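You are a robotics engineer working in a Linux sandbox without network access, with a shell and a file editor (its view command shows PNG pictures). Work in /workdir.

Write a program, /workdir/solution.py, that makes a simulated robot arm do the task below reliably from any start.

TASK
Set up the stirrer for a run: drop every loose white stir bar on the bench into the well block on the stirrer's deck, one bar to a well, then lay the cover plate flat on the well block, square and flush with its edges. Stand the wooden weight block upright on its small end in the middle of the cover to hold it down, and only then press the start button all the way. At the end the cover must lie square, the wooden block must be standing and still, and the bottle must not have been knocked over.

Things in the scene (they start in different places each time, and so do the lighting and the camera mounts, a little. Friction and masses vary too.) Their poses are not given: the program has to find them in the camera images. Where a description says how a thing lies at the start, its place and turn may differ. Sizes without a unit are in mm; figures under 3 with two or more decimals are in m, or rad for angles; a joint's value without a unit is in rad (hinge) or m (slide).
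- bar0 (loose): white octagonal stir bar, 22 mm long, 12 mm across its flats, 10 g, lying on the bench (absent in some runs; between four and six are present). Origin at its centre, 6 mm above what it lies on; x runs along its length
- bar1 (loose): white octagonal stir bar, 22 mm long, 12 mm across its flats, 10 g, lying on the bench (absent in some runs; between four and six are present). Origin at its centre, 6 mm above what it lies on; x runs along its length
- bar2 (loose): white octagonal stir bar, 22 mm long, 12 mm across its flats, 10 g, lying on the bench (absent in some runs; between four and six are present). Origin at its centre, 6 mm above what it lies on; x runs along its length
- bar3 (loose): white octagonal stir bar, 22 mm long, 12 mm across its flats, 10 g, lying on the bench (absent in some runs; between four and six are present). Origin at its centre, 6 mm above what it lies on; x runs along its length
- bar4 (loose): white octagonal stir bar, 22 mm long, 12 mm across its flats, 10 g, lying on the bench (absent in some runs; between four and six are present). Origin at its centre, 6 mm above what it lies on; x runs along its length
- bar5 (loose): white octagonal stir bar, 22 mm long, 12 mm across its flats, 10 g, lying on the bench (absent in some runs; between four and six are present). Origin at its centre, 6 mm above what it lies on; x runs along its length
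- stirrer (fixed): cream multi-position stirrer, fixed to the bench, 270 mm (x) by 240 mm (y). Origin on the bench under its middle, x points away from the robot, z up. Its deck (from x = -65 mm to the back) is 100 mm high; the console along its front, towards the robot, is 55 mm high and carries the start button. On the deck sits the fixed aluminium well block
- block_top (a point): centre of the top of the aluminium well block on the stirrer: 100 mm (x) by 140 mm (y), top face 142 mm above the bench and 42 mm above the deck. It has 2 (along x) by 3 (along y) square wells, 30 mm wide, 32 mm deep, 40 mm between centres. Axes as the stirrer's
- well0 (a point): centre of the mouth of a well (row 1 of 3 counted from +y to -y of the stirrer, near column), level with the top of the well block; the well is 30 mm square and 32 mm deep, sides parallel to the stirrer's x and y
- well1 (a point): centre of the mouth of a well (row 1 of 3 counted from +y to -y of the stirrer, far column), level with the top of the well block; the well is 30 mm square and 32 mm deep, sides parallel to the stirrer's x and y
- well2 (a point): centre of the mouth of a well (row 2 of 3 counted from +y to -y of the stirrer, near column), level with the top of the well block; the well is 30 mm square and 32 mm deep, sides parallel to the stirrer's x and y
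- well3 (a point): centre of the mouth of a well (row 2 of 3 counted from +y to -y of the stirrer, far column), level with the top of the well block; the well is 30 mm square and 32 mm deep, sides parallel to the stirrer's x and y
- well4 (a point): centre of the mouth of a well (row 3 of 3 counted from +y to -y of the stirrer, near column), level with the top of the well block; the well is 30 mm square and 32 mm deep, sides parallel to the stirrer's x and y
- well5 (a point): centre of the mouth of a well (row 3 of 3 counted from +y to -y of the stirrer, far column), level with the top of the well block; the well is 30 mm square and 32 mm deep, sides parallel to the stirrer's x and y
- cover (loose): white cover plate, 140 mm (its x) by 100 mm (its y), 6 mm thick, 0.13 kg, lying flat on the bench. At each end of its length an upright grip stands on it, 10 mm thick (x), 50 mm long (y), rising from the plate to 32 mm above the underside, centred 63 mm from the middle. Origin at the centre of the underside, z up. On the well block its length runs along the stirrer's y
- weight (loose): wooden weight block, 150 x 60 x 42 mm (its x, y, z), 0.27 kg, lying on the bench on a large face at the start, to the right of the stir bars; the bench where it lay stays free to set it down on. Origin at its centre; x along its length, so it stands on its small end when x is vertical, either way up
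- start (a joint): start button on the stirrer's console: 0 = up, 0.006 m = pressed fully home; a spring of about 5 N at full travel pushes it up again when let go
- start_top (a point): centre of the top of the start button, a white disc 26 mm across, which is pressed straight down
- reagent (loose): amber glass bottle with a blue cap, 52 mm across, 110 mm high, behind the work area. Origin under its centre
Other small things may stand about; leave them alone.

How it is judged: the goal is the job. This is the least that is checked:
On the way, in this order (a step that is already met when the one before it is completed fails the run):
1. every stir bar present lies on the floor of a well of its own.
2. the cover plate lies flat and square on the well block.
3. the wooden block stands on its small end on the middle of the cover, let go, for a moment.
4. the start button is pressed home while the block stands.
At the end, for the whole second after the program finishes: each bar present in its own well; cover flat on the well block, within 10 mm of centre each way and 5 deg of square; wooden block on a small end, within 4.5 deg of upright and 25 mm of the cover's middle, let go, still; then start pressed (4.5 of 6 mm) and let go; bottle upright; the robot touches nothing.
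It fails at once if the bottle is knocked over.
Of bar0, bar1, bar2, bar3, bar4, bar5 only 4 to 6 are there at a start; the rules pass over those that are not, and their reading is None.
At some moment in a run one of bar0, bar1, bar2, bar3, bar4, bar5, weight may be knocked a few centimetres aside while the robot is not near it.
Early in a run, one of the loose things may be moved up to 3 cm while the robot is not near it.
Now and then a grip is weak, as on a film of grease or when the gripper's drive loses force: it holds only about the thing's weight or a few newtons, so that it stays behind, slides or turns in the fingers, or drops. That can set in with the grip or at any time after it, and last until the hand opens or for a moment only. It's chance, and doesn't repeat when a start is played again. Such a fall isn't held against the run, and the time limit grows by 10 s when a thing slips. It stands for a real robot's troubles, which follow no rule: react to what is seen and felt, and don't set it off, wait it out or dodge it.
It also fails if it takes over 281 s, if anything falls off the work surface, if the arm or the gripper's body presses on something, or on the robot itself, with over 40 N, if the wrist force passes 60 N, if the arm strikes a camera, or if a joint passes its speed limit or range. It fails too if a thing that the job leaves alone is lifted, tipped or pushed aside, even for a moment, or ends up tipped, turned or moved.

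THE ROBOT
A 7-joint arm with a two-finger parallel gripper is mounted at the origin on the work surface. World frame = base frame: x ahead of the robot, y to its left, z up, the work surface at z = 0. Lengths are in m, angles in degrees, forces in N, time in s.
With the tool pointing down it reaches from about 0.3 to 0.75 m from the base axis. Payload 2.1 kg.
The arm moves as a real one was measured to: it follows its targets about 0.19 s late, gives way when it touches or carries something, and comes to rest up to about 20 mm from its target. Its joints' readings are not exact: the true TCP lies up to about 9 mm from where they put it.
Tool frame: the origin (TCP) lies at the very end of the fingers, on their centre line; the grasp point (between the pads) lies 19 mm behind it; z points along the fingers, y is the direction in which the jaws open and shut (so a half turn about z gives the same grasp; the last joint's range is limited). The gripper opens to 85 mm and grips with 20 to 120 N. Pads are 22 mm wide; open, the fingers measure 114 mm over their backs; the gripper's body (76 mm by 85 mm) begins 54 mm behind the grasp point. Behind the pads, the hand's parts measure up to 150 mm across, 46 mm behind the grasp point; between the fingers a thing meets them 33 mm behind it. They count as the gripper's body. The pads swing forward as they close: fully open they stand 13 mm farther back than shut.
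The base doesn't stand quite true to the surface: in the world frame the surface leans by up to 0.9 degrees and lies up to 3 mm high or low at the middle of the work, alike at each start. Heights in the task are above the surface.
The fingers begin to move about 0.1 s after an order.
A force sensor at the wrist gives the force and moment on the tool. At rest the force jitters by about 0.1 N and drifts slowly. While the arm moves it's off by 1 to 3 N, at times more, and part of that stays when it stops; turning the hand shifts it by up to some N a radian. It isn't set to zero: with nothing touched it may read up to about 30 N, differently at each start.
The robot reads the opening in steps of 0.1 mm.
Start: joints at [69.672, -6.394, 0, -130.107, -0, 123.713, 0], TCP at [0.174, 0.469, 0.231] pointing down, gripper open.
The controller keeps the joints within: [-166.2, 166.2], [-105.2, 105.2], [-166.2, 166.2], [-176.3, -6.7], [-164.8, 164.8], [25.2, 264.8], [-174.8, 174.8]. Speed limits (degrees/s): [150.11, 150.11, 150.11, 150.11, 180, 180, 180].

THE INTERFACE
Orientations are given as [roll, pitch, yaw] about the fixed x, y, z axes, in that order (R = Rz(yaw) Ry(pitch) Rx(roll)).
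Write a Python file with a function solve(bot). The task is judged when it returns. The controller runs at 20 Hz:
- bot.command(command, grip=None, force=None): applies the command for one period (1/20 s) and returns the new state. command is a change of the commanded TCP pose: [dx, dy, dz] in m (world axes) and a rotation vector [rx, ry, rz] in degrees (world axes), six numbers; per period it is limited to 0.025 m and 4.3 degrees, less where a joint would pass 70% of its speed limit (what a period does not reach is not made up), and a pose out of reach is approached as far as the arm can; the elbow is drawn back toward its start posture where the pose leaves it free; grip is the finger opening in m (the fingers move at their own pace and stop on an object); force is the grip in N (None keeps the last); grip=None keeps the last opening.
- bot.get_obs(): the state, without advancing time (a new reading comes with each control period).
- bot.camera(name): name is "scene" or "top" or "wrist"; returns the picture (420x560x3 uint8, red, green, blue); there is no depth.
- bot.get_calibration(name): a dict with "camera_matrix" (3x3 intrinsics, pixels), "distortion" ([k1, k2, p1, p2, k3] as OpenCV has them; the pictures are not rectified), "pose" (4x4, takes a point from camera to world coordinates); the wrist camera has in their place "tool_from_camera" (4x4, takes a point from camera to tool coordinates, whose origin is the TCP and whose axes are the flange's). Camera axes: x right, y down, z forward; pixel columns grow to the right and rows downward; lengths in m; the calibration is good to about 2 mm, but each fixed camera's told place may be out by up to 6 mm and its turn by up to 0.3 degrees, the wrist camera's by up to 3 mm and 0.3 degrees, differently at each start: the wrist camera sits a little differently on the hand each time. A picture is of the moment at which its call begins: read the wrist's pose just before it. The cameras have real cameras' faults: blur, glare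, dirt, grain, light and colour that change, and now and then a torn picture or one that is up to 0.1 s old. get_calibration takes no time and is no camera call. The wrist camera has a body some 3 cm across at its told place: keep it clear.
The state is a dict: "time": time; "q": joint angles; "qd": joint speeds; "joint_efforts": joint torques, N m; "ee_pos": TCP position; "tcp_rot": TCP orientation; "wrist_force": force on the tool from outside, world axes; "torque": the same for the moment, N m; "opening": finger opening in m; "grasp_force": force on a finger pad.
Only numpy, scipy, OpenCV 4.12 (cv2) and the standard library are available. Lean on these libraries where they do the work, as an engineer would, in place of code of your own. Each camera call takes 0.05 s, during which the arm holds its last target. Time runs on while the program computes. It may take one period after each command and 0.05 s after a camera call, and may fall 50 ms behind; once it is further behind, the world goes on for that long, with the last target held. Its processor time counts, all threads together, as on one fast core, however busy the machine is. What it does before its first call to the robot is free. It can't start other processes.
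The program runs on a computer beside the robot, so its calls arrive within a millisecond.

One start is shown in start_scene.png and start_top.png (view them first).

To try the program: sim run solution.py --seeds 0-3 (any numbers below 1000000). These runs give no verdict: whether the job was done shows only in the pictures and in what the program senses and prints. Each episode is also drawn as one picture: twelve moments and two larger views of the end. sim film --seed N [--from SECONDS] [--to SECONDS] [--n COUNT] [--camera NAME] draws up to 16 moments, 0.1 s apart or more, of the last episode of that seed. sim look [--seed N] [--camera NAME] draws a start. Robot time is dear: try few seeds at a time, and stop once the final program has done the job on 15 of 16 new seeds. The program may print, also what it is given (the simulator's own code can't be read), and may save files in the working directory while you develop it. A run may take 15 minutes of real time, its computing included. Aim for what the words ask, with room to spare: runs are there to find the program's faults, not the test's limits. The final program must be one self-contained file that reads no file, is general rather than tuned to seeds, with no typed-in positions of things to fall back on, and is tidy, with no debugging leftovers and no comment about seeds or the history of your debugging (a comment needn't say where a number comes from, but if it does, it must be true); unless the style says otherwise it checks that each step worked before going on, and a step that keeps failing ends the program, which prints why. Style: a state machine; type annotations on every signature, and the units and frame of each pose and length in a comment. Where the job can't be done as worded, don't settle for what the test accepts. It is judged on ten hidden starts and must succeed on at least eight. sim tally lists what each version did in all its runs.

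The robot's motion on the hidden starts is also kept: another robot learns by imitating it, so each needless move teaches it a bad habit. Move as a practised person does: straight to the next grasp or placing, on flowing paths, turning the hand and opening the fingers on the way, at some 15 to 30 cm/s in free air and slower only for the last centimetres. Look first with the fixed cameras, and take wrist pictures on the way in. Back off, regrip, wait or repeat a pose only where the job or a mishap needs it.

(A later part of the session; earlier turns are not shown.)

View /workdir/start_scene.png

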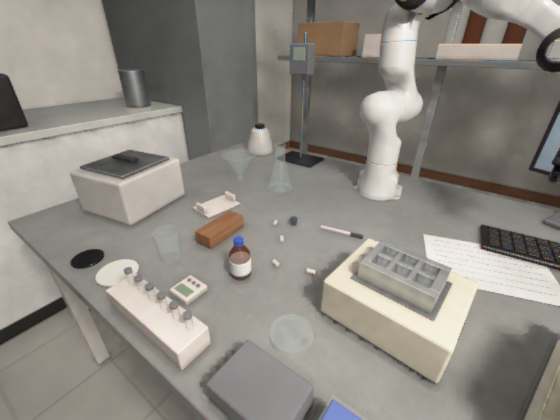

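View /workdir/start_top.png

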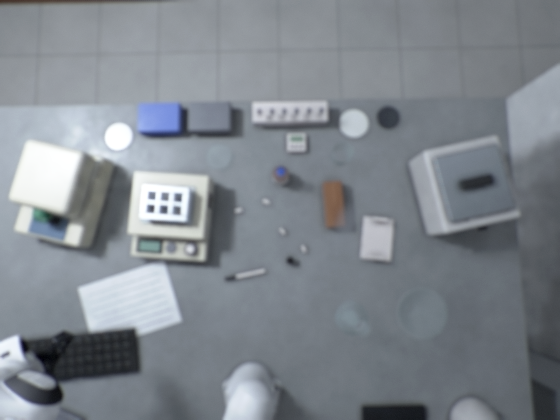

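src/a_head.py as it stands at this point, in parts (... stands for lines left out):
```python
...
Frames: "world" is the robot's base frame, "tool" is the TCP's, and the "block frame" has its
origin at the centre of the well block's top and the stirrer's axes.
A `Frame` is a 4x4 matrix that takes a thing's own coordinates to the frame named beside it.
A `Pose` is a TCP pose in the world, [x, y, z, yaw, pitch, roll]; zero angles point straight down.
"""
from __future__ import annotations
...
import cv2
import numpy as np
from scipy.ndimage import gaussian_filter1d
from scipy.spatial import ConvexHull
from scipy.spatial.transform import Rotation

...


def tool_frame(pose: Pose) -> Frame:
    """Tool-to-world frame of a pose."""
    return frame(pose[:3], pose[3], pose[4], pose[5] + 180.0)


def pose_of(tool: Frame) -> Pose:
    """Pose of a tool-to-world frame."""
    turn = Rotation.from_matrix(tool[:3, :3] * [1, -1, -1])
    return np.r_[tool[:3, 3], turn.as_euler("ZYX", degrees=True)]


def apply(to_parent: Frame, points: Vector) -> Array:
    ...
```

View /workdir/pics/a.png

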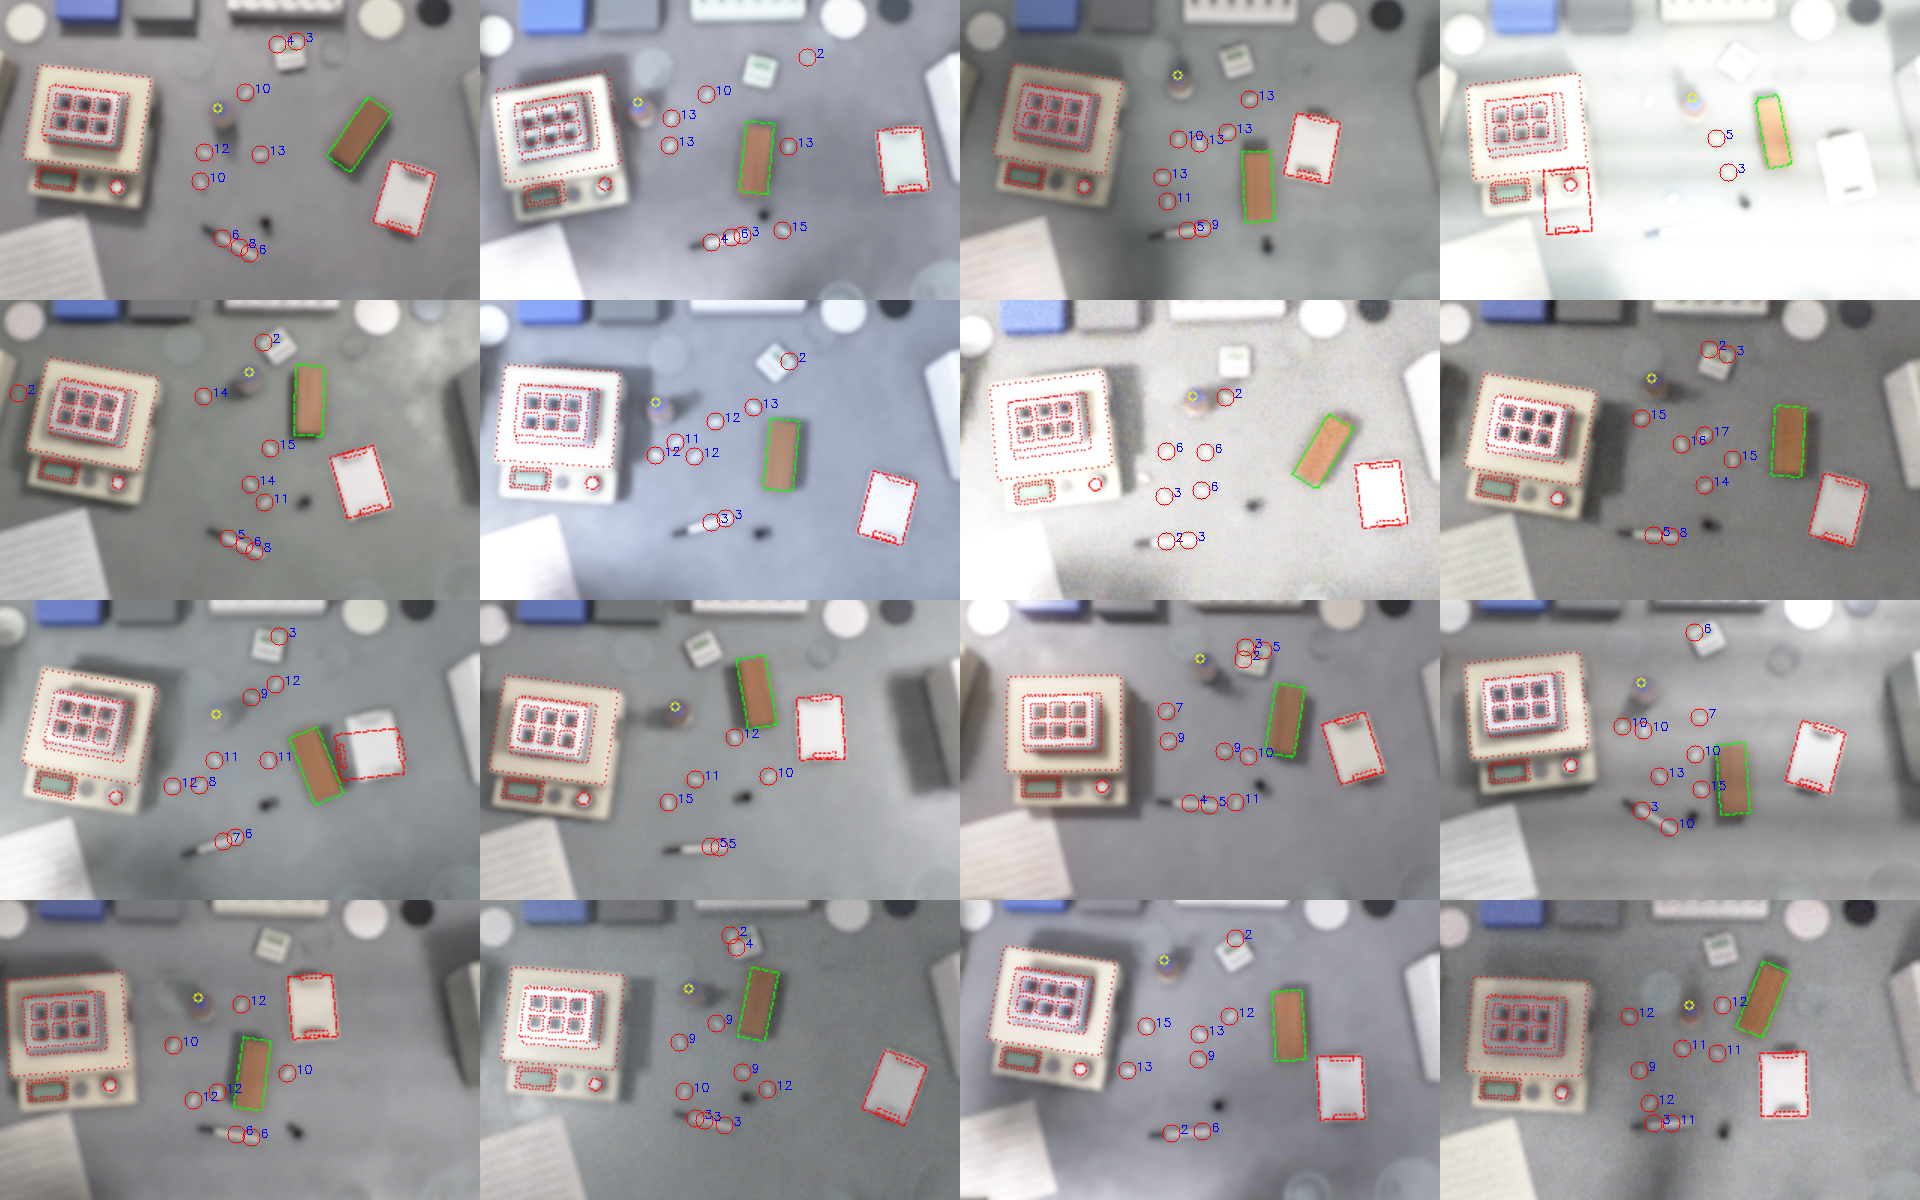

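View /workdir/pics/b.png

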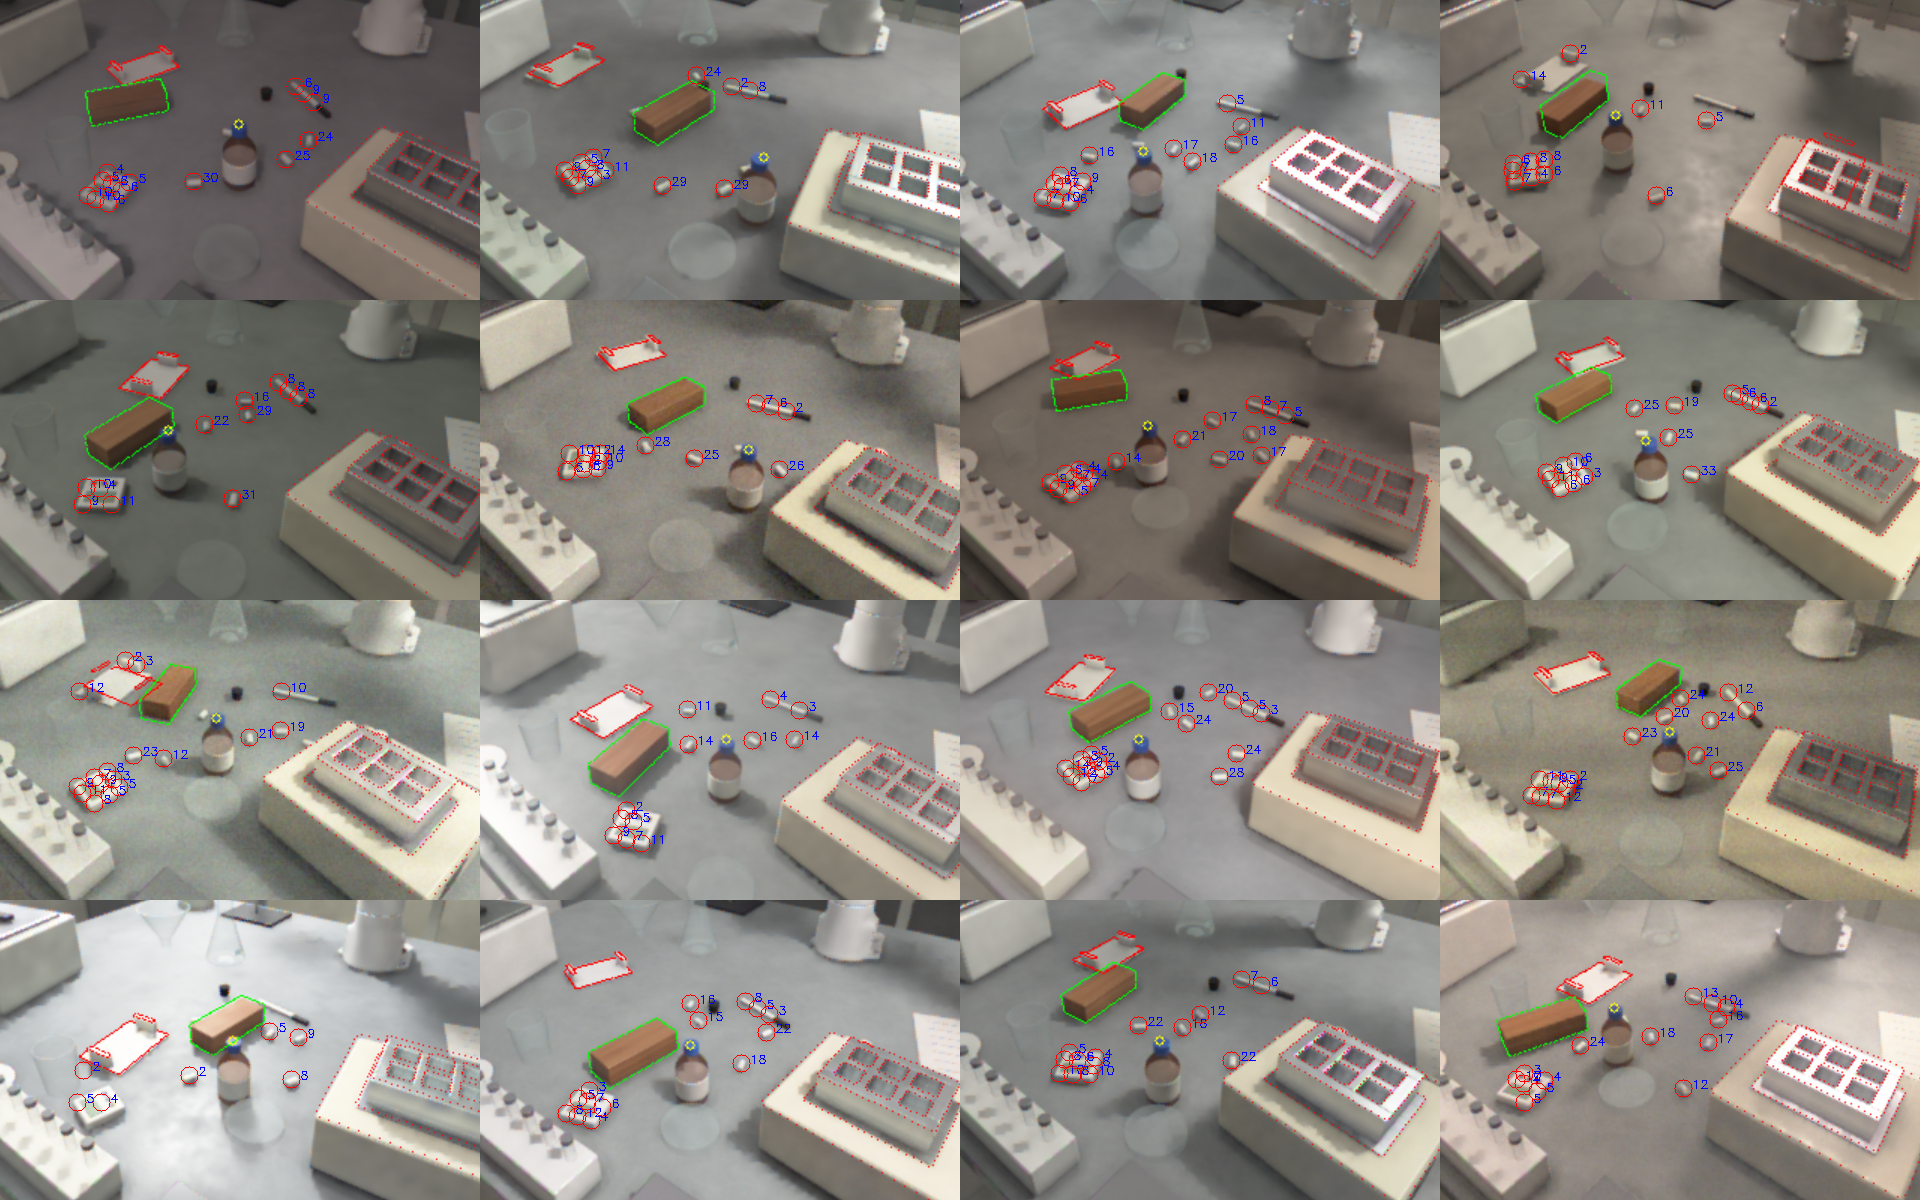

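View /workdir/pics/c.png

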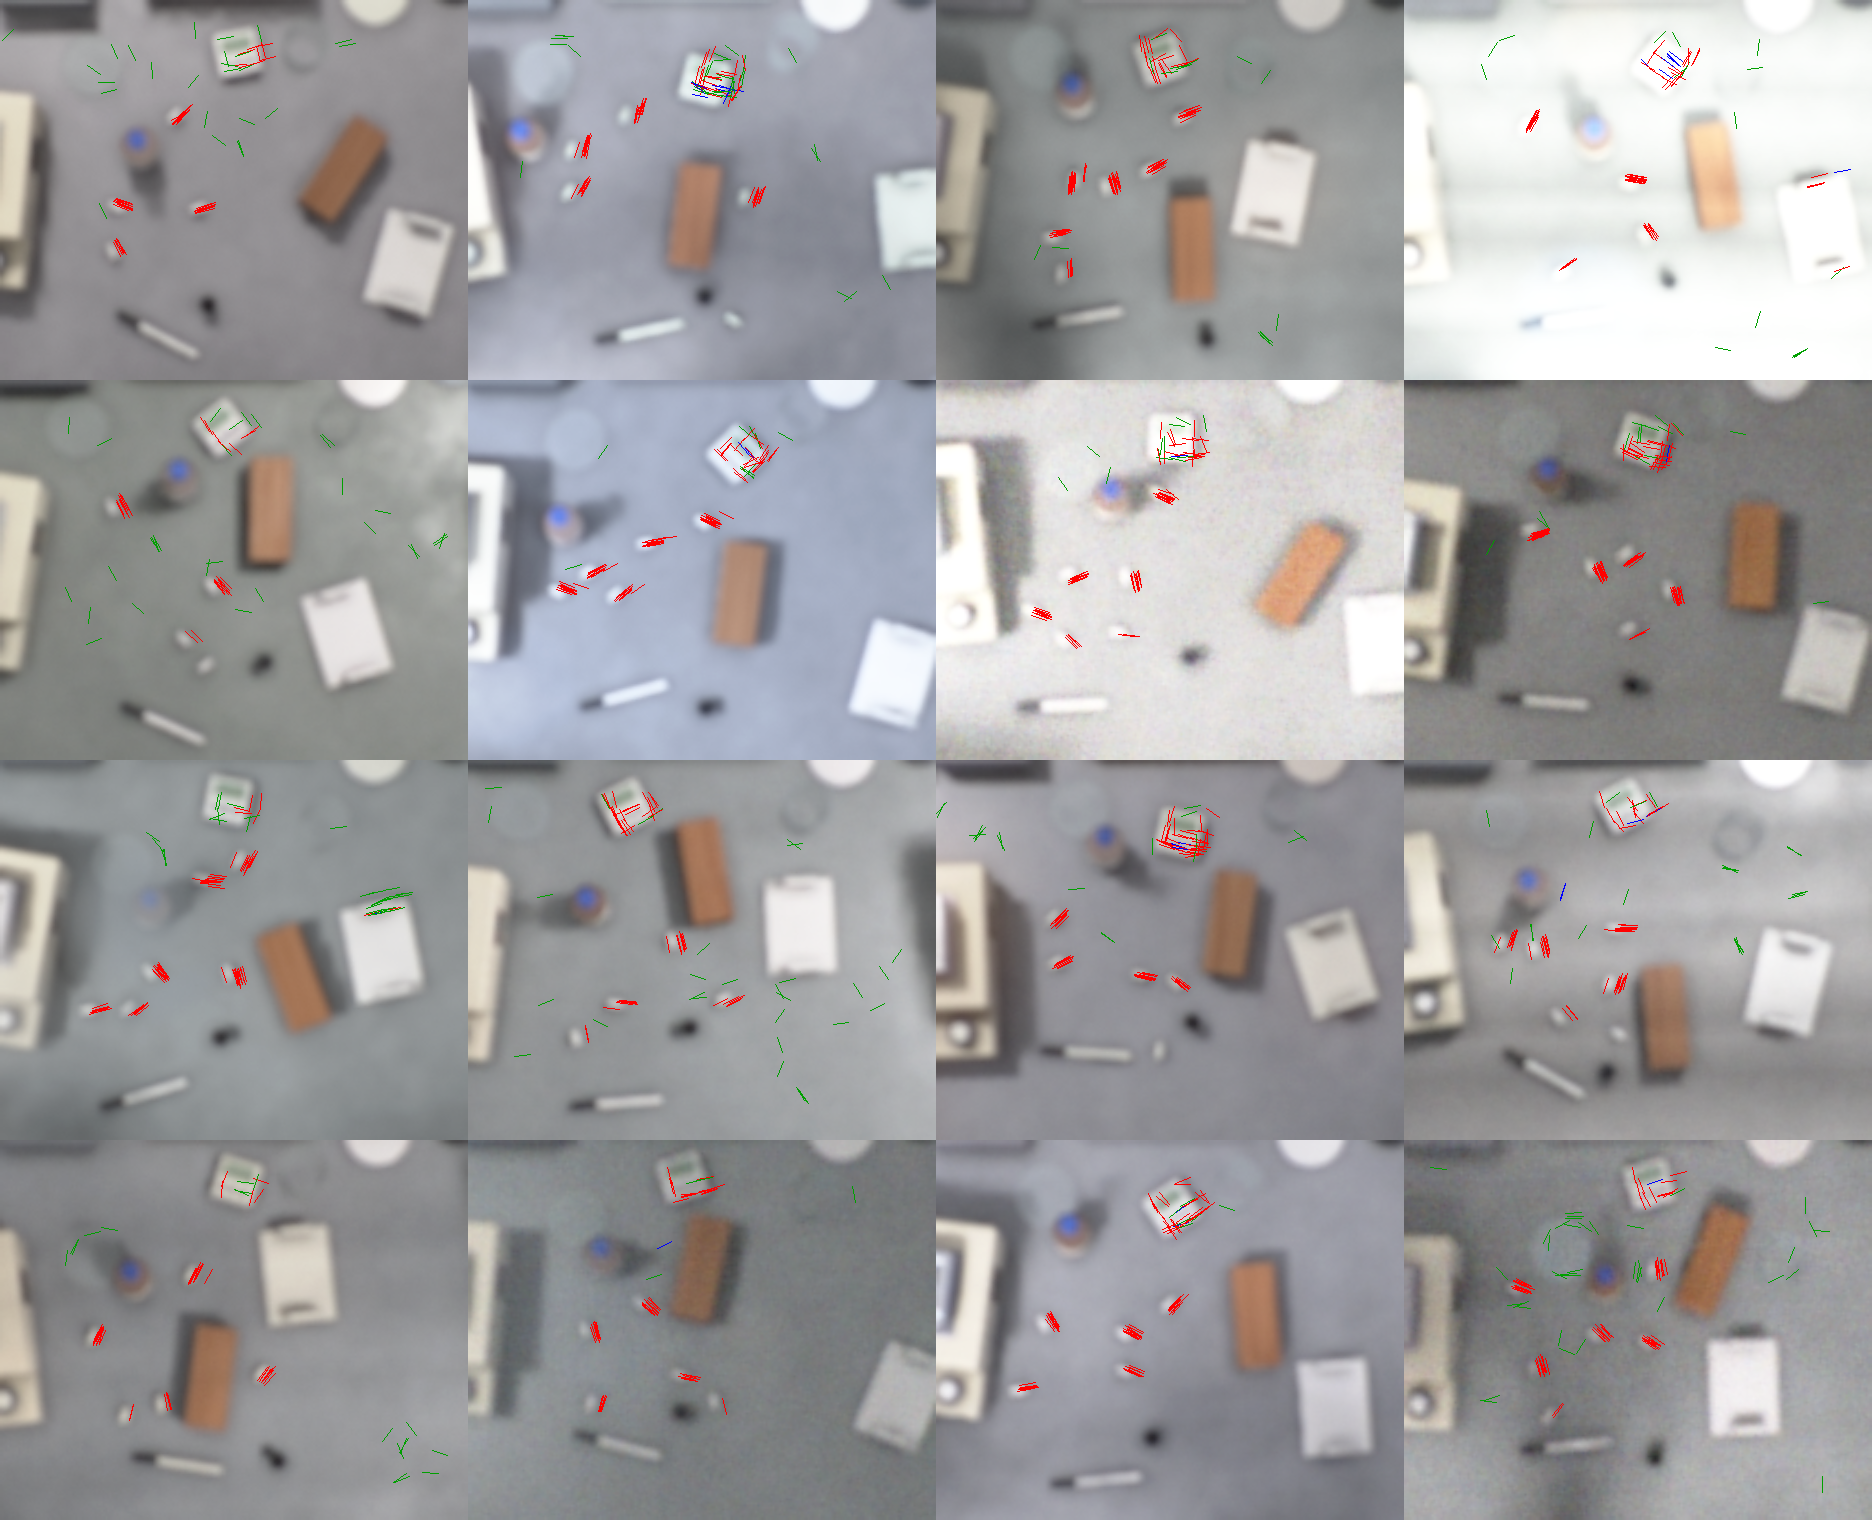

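```bash
cd /workdir; python3 - <<'E'
s=open('src/a_head.py').read()
s=s.replace('''    """Tool-to-world frame of a pose."""
    return frame(pose[:3], pose[3], pose[4], pose[5] + 180.0)
''','''    """Tool-to-world frame of a pose."""
    result = np.eye(4)
    result[:3, :3] = Rotation.from_euler("ZXY", pose[[3, 5, 4]], degrees=True).as_matrix() * [1, -1, -1]
    result[:3, 3] = pose[:3]
    return result
''').replace('''    return np.r_[tool[:3, 3], turn.as_euler("ZYX", degrees=True)]
''','''    yaw, roll, pitch = turn.as_euler("ZXY", degrees=True)
    return np.r_[tool[:3, 3], yaw, pitch, roll]


def raised(pose: Pose, height: float) -> Pose:
    """A pose moved straight up by a height (m)."""
    return pose + (0, 0, height, 0, 0, 0)


def backed(pose: Pose, distance: float) -> Pose:
    """A pose moved back along the fingers by a distance (m)."""
    return np.r_[apply(tool_frame(pose), (0, 0, -distance)), pose[3:]]
''').replace('''[x, y, z, yaw, pitch, roll]; zero angles point straight down.''','''[x, y, z, yaw, pitch, roll]: at zero angles the tool points
straight down with its x along the world's, and pitch turns it about the axis of the jaws.''').replace("from scipy.spatial import ConvexHull","from scipy.optimize import linear_sum_assignment\nfrom scipy.spatial import ConvexHull")
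open('src/a_head.py','w').write(s)
s=open('src/b_vision.py').read()
a=s.index('def find_cover');b=s.index('def wood_mask')
s=s[:a]+'''def find_cover(views: Sequence[View], height: float) -> tuple[Frame, float]:
    """Cover frame to world and the fit's quality, for a cover lying at a height (m, world)."""
    cell, white = 0.004, 0.0  # m per pixel
    half_x, half_y = round(PLATE[1][0] / cell), round(PLATE[1][1] / cell)
    for view in views:
        plan, valid = view.plan(view.light, SEARCH_AREA, height + PLATE[1][2], cell)
        lift = plan - cv2.medianBlur((plan * 45).astype(np.uint8), 71).astype(np.float32) / 45
        white = white + np.clip(lift / max(0.4 * float(np.percentile(lift, 98)), 0.03), 0, 1) * valid
    rows, columns = white.shape
    size = int(np.hypot(rows, columns))
    matches = []
    for yaw in range(-90, 90, 6):
        turn = cv2.getRotationMatrix2D((columns / 2, rows / 2), yaw, 1.0)
        turn[:, 2] += ((size - columns) / 2, (size - rows) / 2)
        turned = cv2.warpAffine(white, turn, (size, size))
        ends, sides = cv2.blur(turned, (3, 2 * half_y + 1)), cv2.blur(turned, (2 * half_x + 1, 3))
        around = np.max([np.roll(strip, way * (half + 4), axis) for way in (-1, 1)
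                         for strip, half, axis in ((ends, half_x, 1), (sides, half_y, 0))], 0)
        _, score, _, place = cv2.minMaxLoc(cv2.blur(turned, (2 * half_x - 1, 2 * half_y - 1)) - 0.7 * around)
        matches.append((score, yaw, cv2.invertAffineTransform(turn) @ np.r_[place, 1.0]))
    fits = [fit(views, "light", cover_edges, frame(np.r_[SEARCH_AREA[::2] + place * cell, height], yaw),
                level(0.014, 8), level(0.005, 3))
            for _, yaw, place in sorted(matches, key=lambda match: match[0])[-3:]]
    return max(fits, key=lambda result: result[1])


'''+s[b:]
s=s.replace('''def find_weight(top: View, scene: View, supports: Sequence[float]) -> Frame | None:
    """Weight frame to world, on any face at one of the given heights (m, world), or None."""''','''def find_weight(top: View, scene: View, supports: Sequence[float], any_face: bool) -> Frame | None:
    """Weight frame to world, or None; it rests at one of the given heights (m, world)."""''')
s=s.replace('''    stances = [(WEIGHT_HALF[2], yaw, 0, 0), (WEIGHT_HALF[1], yaw, 0, 90)]
    stances += [(WEIGHT_HALF[0], yaw + turn, 90, 0) for turn in (0, 45, 90, 135)]
''','''    stances = [(WEIGHT_HALF[2], yaw, 0, 0)]
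    if any_face:
        stances += [(WEIGHT_HALF[1], yaw, 0, 90)]
        stances += [(WEIGHT_HALF[0], yaw + turn, 90, 0) for turn in range(0, 180, 30)]
''')
s=s.replace('''    brown = view.wood - np.median(view.wood[::4, ::4]) > 0.2
''','''    plain, brownest = np.percentile(view.wood[::3, ::3], (25, 99.8))
    brown = view.wood - plain > max(0.4 * (brownest - plain), 0.12)
''')
a=s.index('def find_bars')
s=s[:a]+'''def bar_patterns(yaws: Array) -> Array:
    """Sample points x + iy (m, about a bar's centre) by yaw (deg): three patches on it, eight round it."""
    patches = [[(x + i, j) for i in (-0.002, 0, 0.002) for j in (-0.002, 0.002)] for x in (-0.006, 0, 0.006)]
    patches += [[(x + i, y + j) for i in (-0.004, 0, 0.004) for j in (-0.001, 0.001)]
                for x in (-0.012, 0, 0.012) for y in (-0.0115, 0.0115)]
    patches += [[(x + i, j) for i in (-0.001, 0.001) for j in (-0.004, 0, 0.004)] for x in (-0.0175, 0.0175)]
    return np.exp(1j * np.radians(yaws))[:, None, None] * (np.array(patches) @ (1, 1j))


def stands_alone(plan: Array, valid: Array, centre: tuple[int, int], shade: float, cell: float) -> bool:
    """Whether the patch of a shade at a pixel is small and wholly in view; `cell` is m per pixel."""
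    size = int(0.11 / cell) | 1
    patch = cv2.getRectSubPix(plan, (size, size), centre)
    seen = cv2.getRectSubPix(valid.astype(np.uint8), (size, size), centre) > 0
    bright = (patch > (shade + np.median(patch[seen])) / 2) & seen
    _, labels, stats, _ = cv2.connectedComponentsWithStats(bright.astype(np.uint8), connectivity=4)
    label = labels[size // 2, size // 2]
    rim = cv2.dilate((labels == label).astype(np.uint8), np.ones((3, 3), np.uint8)) > 0
    return bool(label and stats[label, 4] * cell ** 2 < 8e-4 and max(stats[label, 2:4]) * cell < 0.05
                and seen[rim].all())


def find_bars(view: View, others: View, area: Vector, support: float, least: float) -> list[Frame]:
    """Bar frames (to world) of bar-sized patches brighter than all round them by `least`.

    `others` is the same view with the known things ignored, `area` holds the x and y limits to
    search and `support` is the height the bars lie on (m, world).
    """
    cell, height = 0.0015, support + 0.008  # m per pixel, m
    plan, valid = view.plan(view.light, area, height, cell)
    free = others.plan(view.light, area, height, cell)[1]
    spots = cv2.GaussianBlur(plan, (0, 0), 2.5) - cv2.blur(plan, (25, 25))
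    rows, columns = np.nonzero((spots == cv2.dilate(spots, np.ones((9, 9), np.uint8)))
                               & (spots > 0.4 * least) & free)
    yaws = np.arange(-90, 90, 10)
    patterns = bar_patterns(yaws) / cell
    shifts = np.array([complex(i, j) for i in (-1.5, 0, 1.5) for j in (-1.5, 0, 1.5)])
    bars: list[Frame] = []
    for k in np.argsort(-spots[rows, columns])[:40]:
        centres = complex(columns[k], rows[k]) + shifts
        pixels = (centres[:, None, None, None] + patterns).reshape(-1, 6)
        means = sample(plan, np.stack([pixels.real, pixels.imag], -1)).mean(1).reshape(9, len(yaws), -1)
        contrast = means[..., :3].min(-1) - means[..., 3:].max(-1)
        fitness = contrast + means[..., :3].mean(-1) - means[..., 3:].mean(-1)
        i, j = np.unravel_index(fitness.argmax(), fitness.shape)
        place = np.r_[area[0] + centres[i].real * cell, area[2] + centres[i].imag * cell,
                      support + BAR_WIDTH / 2]
        if (contrast[i, j] > least and all(norm(place - bar[:3, 3]) > 0.011 for bar in bars)
                and stands_alone(plan, valid, (int(columns[k]), int(rows[k])), means[i, j, :3].mean(), cell)):
            bars.append(frame(place, yaws[j]))
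    return bars


'''
open('src/b_vision.py','w').write(s)
s=open('t1.py').read()
s=s.replace("find_weight(top,sc,[0])","find_weight(top,sc,[0,.1,.148],True)").replace("bars=find_bars(v.without(S,0),SEARCH_AREA,0,.02)","bars=[(b,0) for b in find_bars(v,v.without(S,0),SEARCH_AREA,0,.025)]").replace("find_bars(vv,SEARCH_AREA,-.003,.02)","[(b,1) for b in find_bars(v,vv,SEARCH_AREA,-.003,.04)]").replace(";cv2.putText(im,'%d'%(c*100),u+[9,0],0,.4,(0,0,255))","").replace("print('   he',pose(T),q)","").replace(";print('   t',t1-t0)","")
open('t1.py','w').write(s)
E
python3 t1.py
```

View /workdir/pics/a.png

View /workdir/pics/b.png

View /workdir/pics/c.png

```text
[594.6 263.2 142.   -5.3   0.    0. ] [ 0.619 -0.008  0.   ] [ 452.9 -408.8  -16.3] 0.97 [ 587.1 -307.2   21.   -33.8    0.     0. ] [0.07 0.01 0.06 0.03 0.05]
[595.5 273.7 142.    8.4   0.    0. ] [0.64  0.103 0.   ] [ 521.3 -464.7    4.6] 0.92 [ 530.2 -140.1   21.    -7.2    0.     0. ] [0.06 0.01 0.06 0.03 0.04]
[607.7 240.5 142.   -8.7   0.    0. ] [ 0.697 -0.011  0.   ] [ 561.2 -304.1  -12.1] 0.98 [ 473.5 -182.4   21.  -177.2    0.     0. ] [0.05 0.01 0.07 0.03 0.04]
[592.3 266.6 142.    6.    0.    0. ] [ 0.643 -0.083  0.   ] [ 512.4 -422.2   11.1] 0.81 [ 584.2 -262.1   21.  -170.7    0.     0. ] [0.05 0.01 0.06 0.03 0.04]
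[600.8 256.1 142.   -9.9   0.    0. ] [ 0.688 -0.068  0.   ] [ 471.3 -316.    15.9] 0.95 [ 647.8 -200.1   21.   178.9    0.     0. ] [0.06 0.01 0.06 0.03 0.04]
[607.4 257.5 142.   -4.3   0.    0. ] [0.628 0.055 0.   ] [ 408.4 -438.6  -16.2] 0.91 [ 526.8 -205.8   21.    -7.1    0.     0. ] [0.05 0.01 0.06 0.03 0.04]
[609.3 240.7 142.    5.9   0.    0. ] [ 0.658 -0.059  0.   ] [ 452.  -465.5    3.3] 0.88 [ 548.5 -337.1   21.   -33.4    0.     0. ] [0.06 0.01 0.06 0.03 0.04]
[583.4 233.5 142.   -8.2   0.    0. ] [ 0.691 -0.014  0.   ] [ 428.2 -428.   -16.3] 0.96 [ 576.8 -314.8   21.    -4.1    0.     0. ] [0.05 0.01 0.06 0.03 0.04]
[593.9 226.6 142.  -10.8   0.    0. ] [ 0.613 -0.032  0.   ] [ 558.9 -372.1   11.2] 0.9 [ 516.  -239.2   21.  -159.7    0.     0. ] [0.05 0.01 0.06 0.03 0.04]
[581.4 266.3 142.   -6.9   0.    0. ] [0.625 0.016 0.   ] [ 600.8 -296.4    2.4] 0.89 [ 676.7 -152.1   21.  -170.4    0.     0. ] [0.05 0.01 0.06 0.03 0.04]
[572.  233.5 142.    2.1   0.    0. ] [ 0.709 -0.05   0.   ] [ 542.3 -388.1   17.1] 0.96 [ 598.3 -234.    21.    -8.5    0.     0. ] [0.05 0.01 0.06 0.03 0.04]
[604.3 245.5 142.    7.2   0.    0. ] [0.652 0.007 0.   ] [ 517.5 -371.7  -14.4] 0.94 [ 464.8 -188.    21.  -175.1    0.     0. ] [0.05 0.01 0.06 0.03 0.04]
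[585.  272.3 142.    6.2   0.    0. ] [0.64  0.004 0.   ] [ 649.1 -243.4    5.6] 0.97 [ 494.2 -111.8   21.    -6.4    0.     0. ] [0.05 0.01 0.06 0.03 0.04]
[609.3 261.9 142.   -5.3   0.    0. ] [ 0.664 -0.002  0.   ] [ 459.3 -446.9  -23. ] 0.95 [ 645.4 -146.7   21.   -12.3    0.     0. ] [0.05 0.01 0.06 0.03 0.04]
[613.8 230.7 142.   -6.8   0.    0. ] [ 0.7   -0.002  0.   ] [ 448.8 -394.     2.9] 0.96 [ 582.1 -273.9   21.  -175.6    0.     0. ] [0.06 0.01 0.07 0.04 0.05]
[590.9 236.6 142.   -1.7   0.    0. ] [ 0.634 -0.098  0.   ] [ 481.1 -306.3    1.4] 0.97 [ 665.7 -257.4   21.   -21.8    0.     0. ] [0.06 0.01 0.07 0.03 0.04]
```

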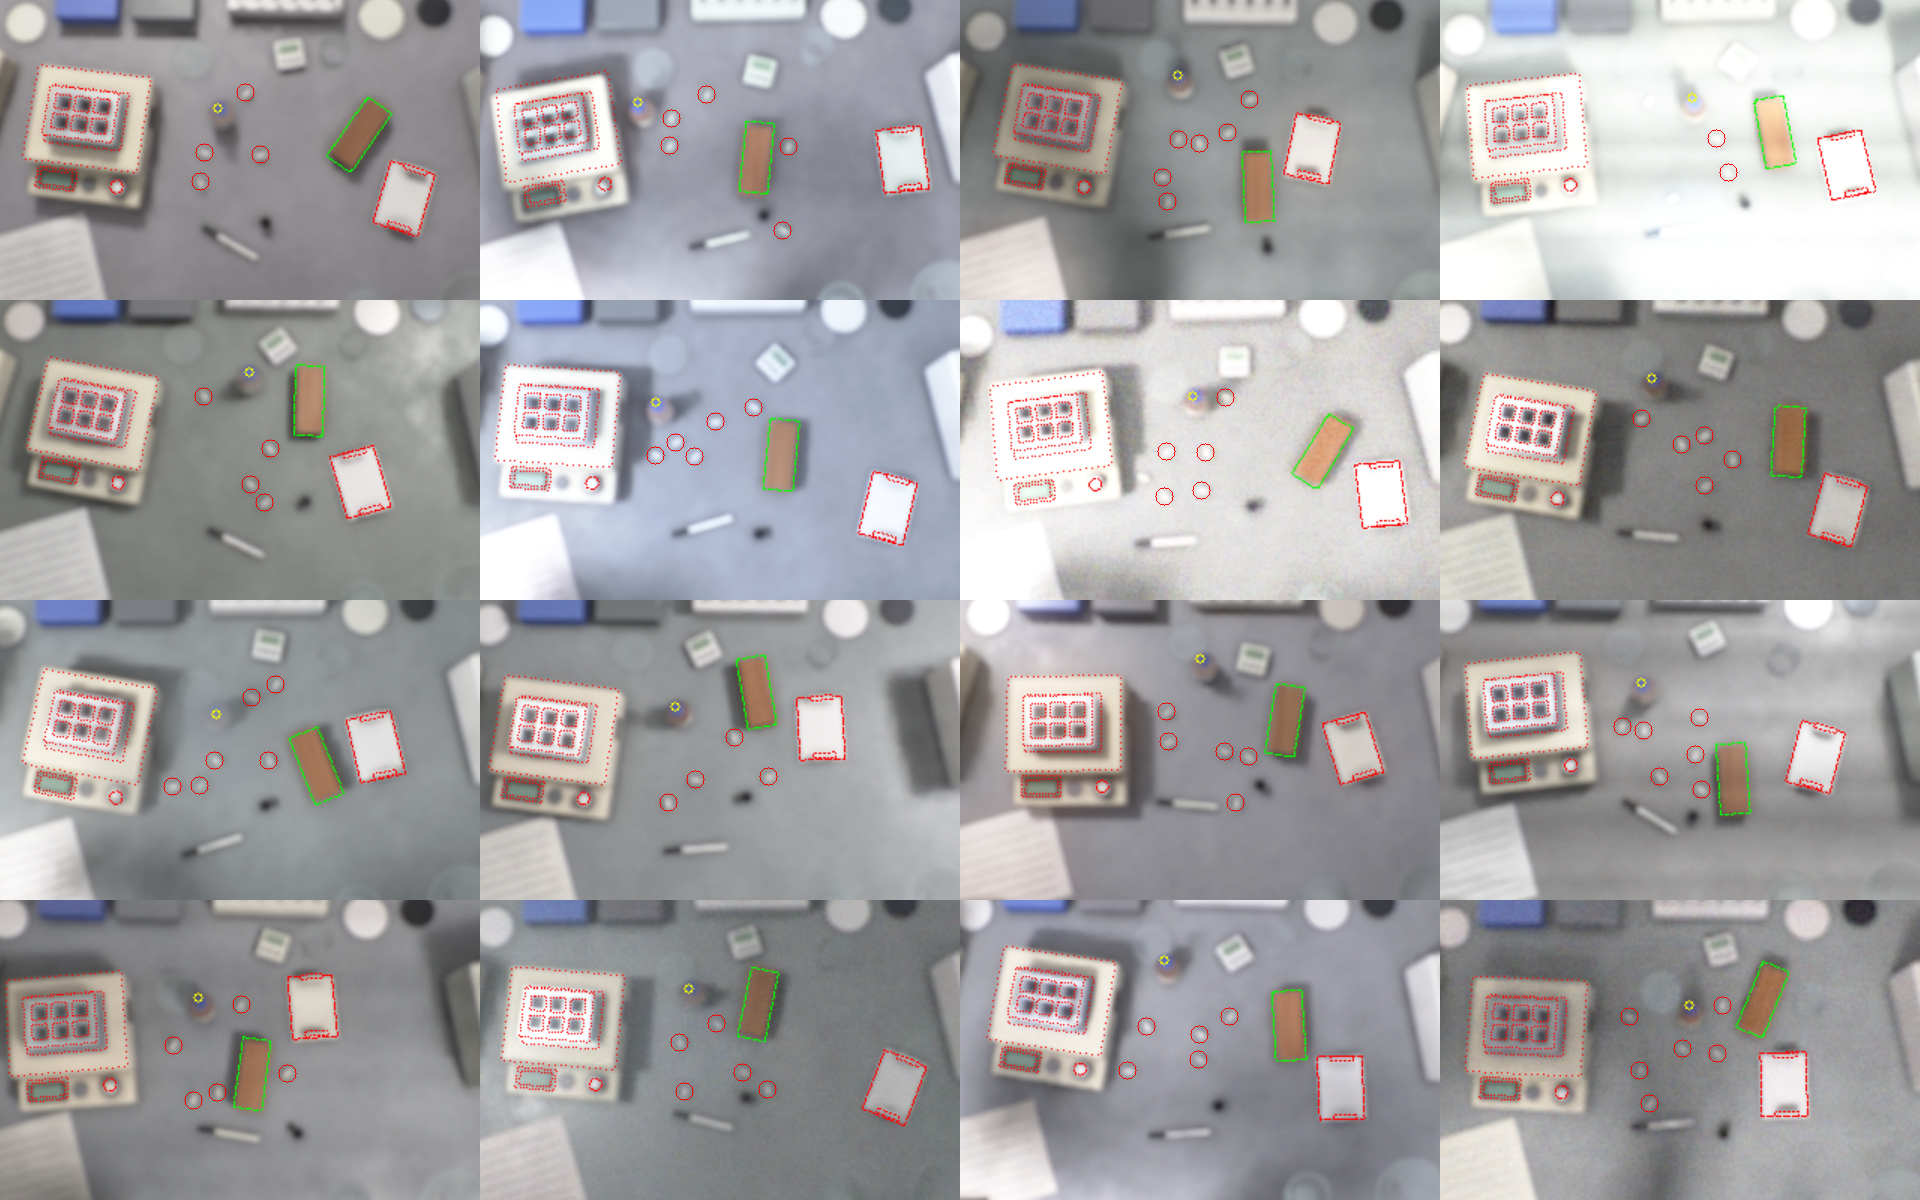

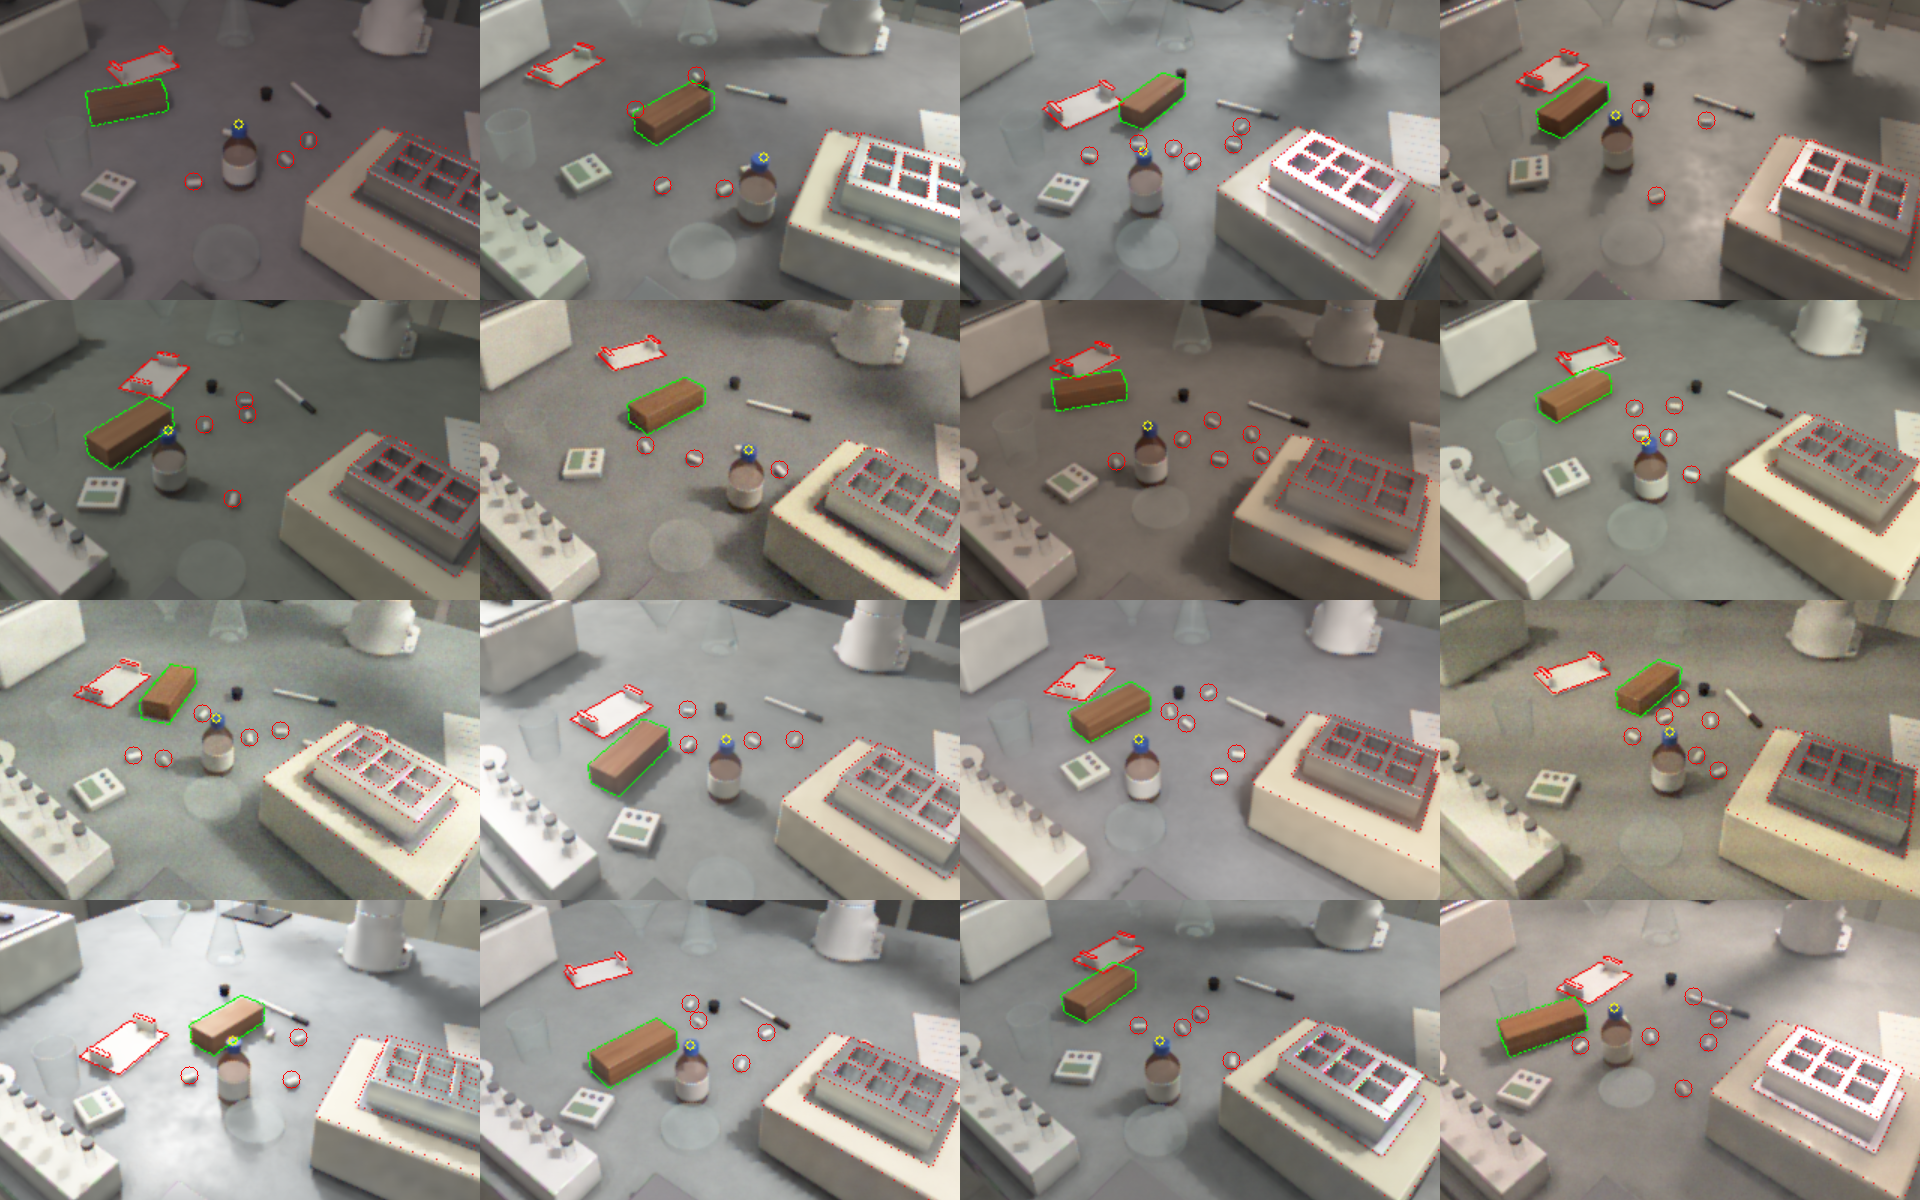

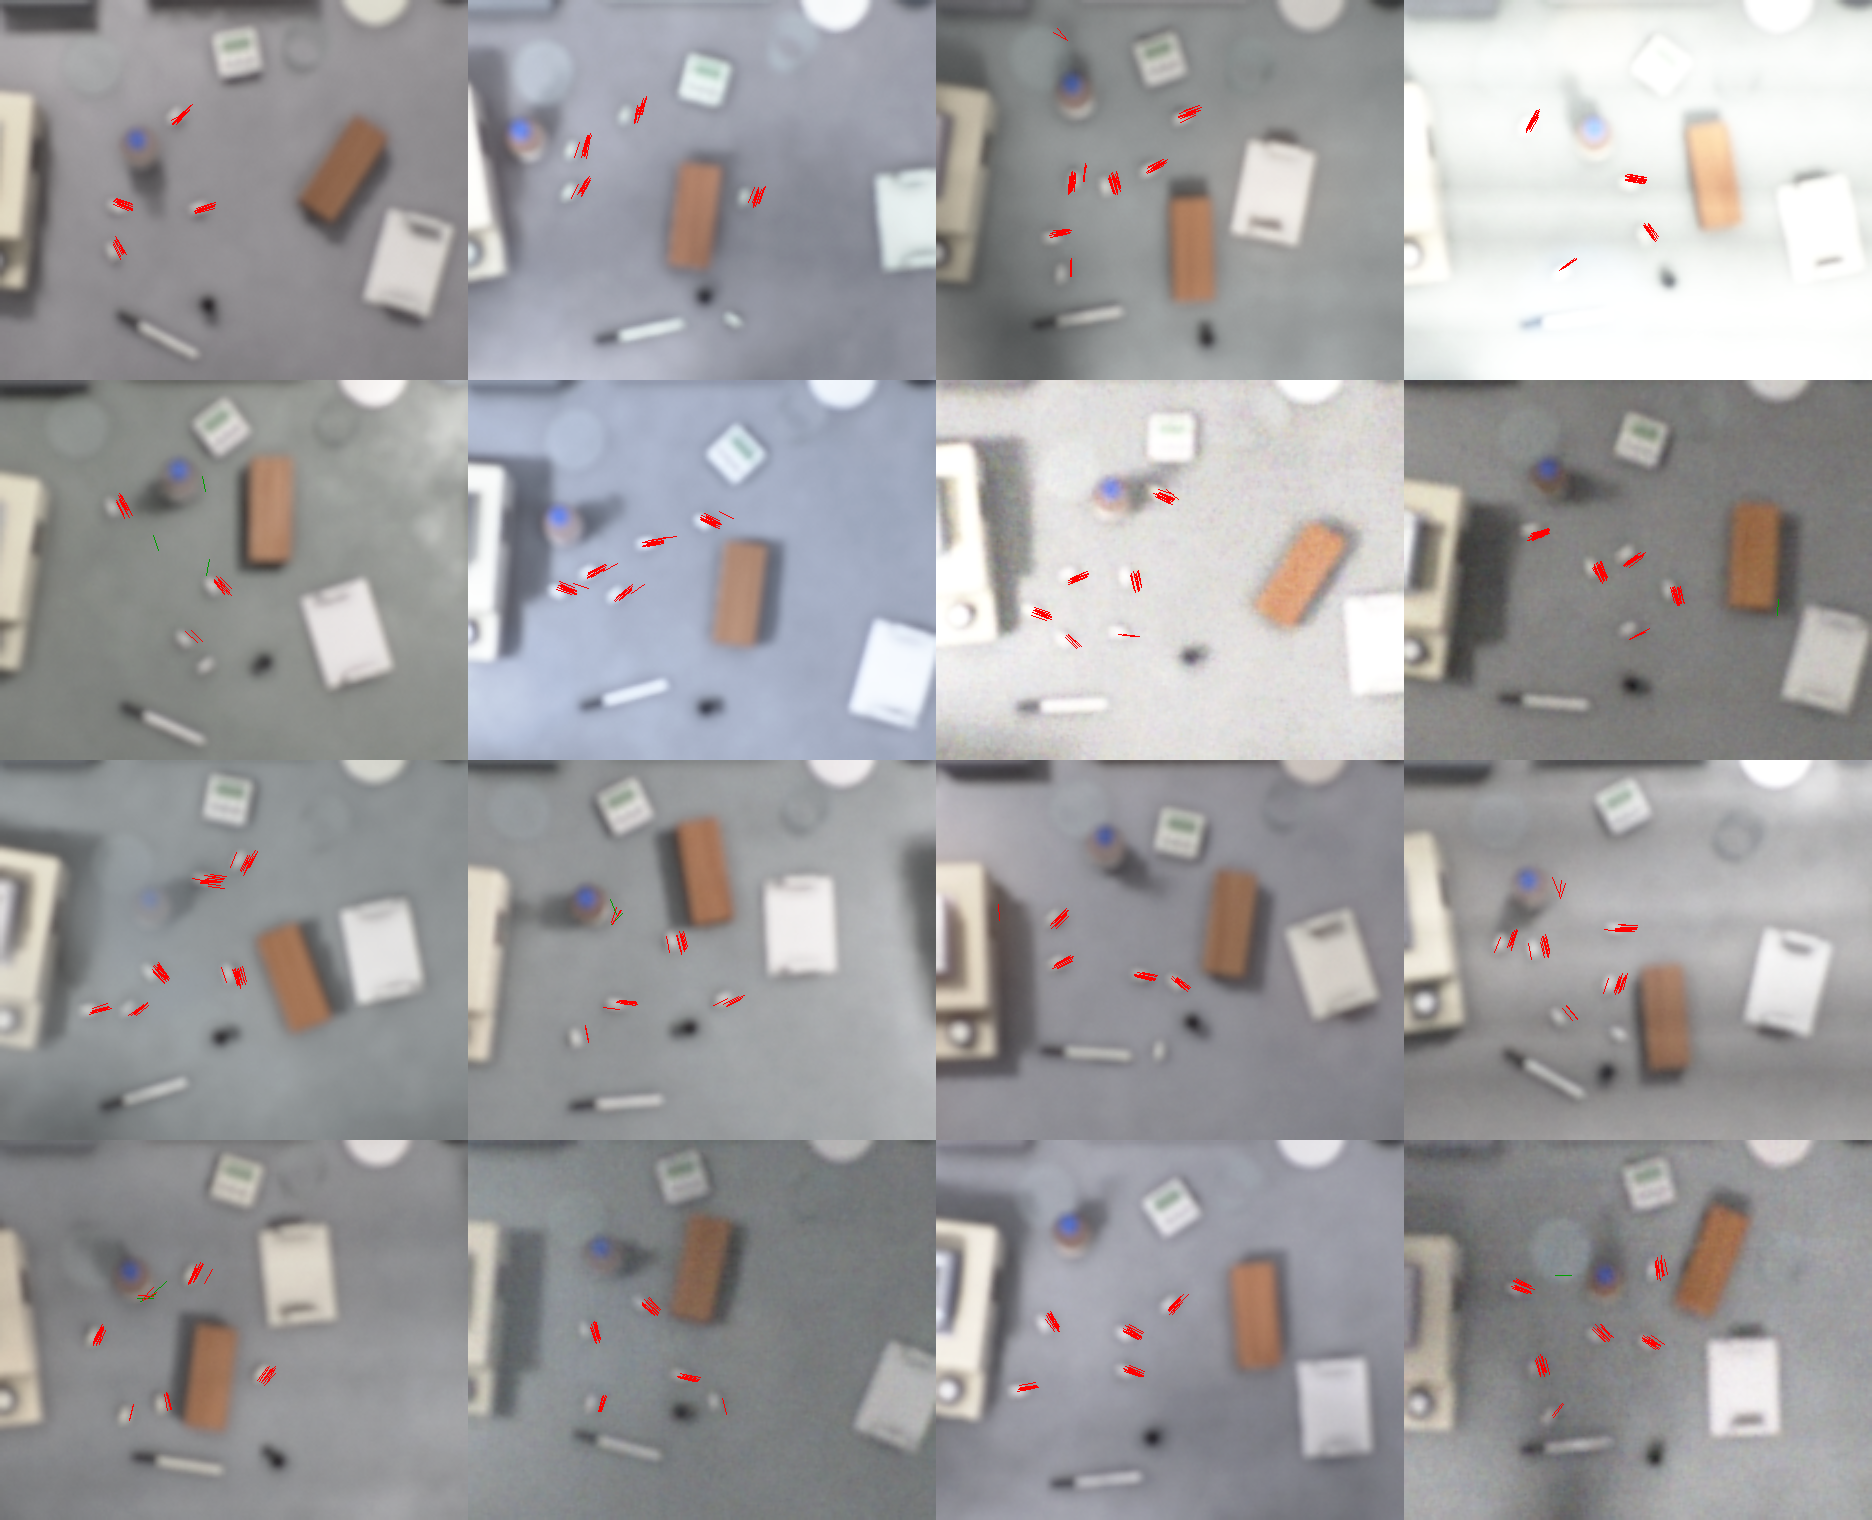

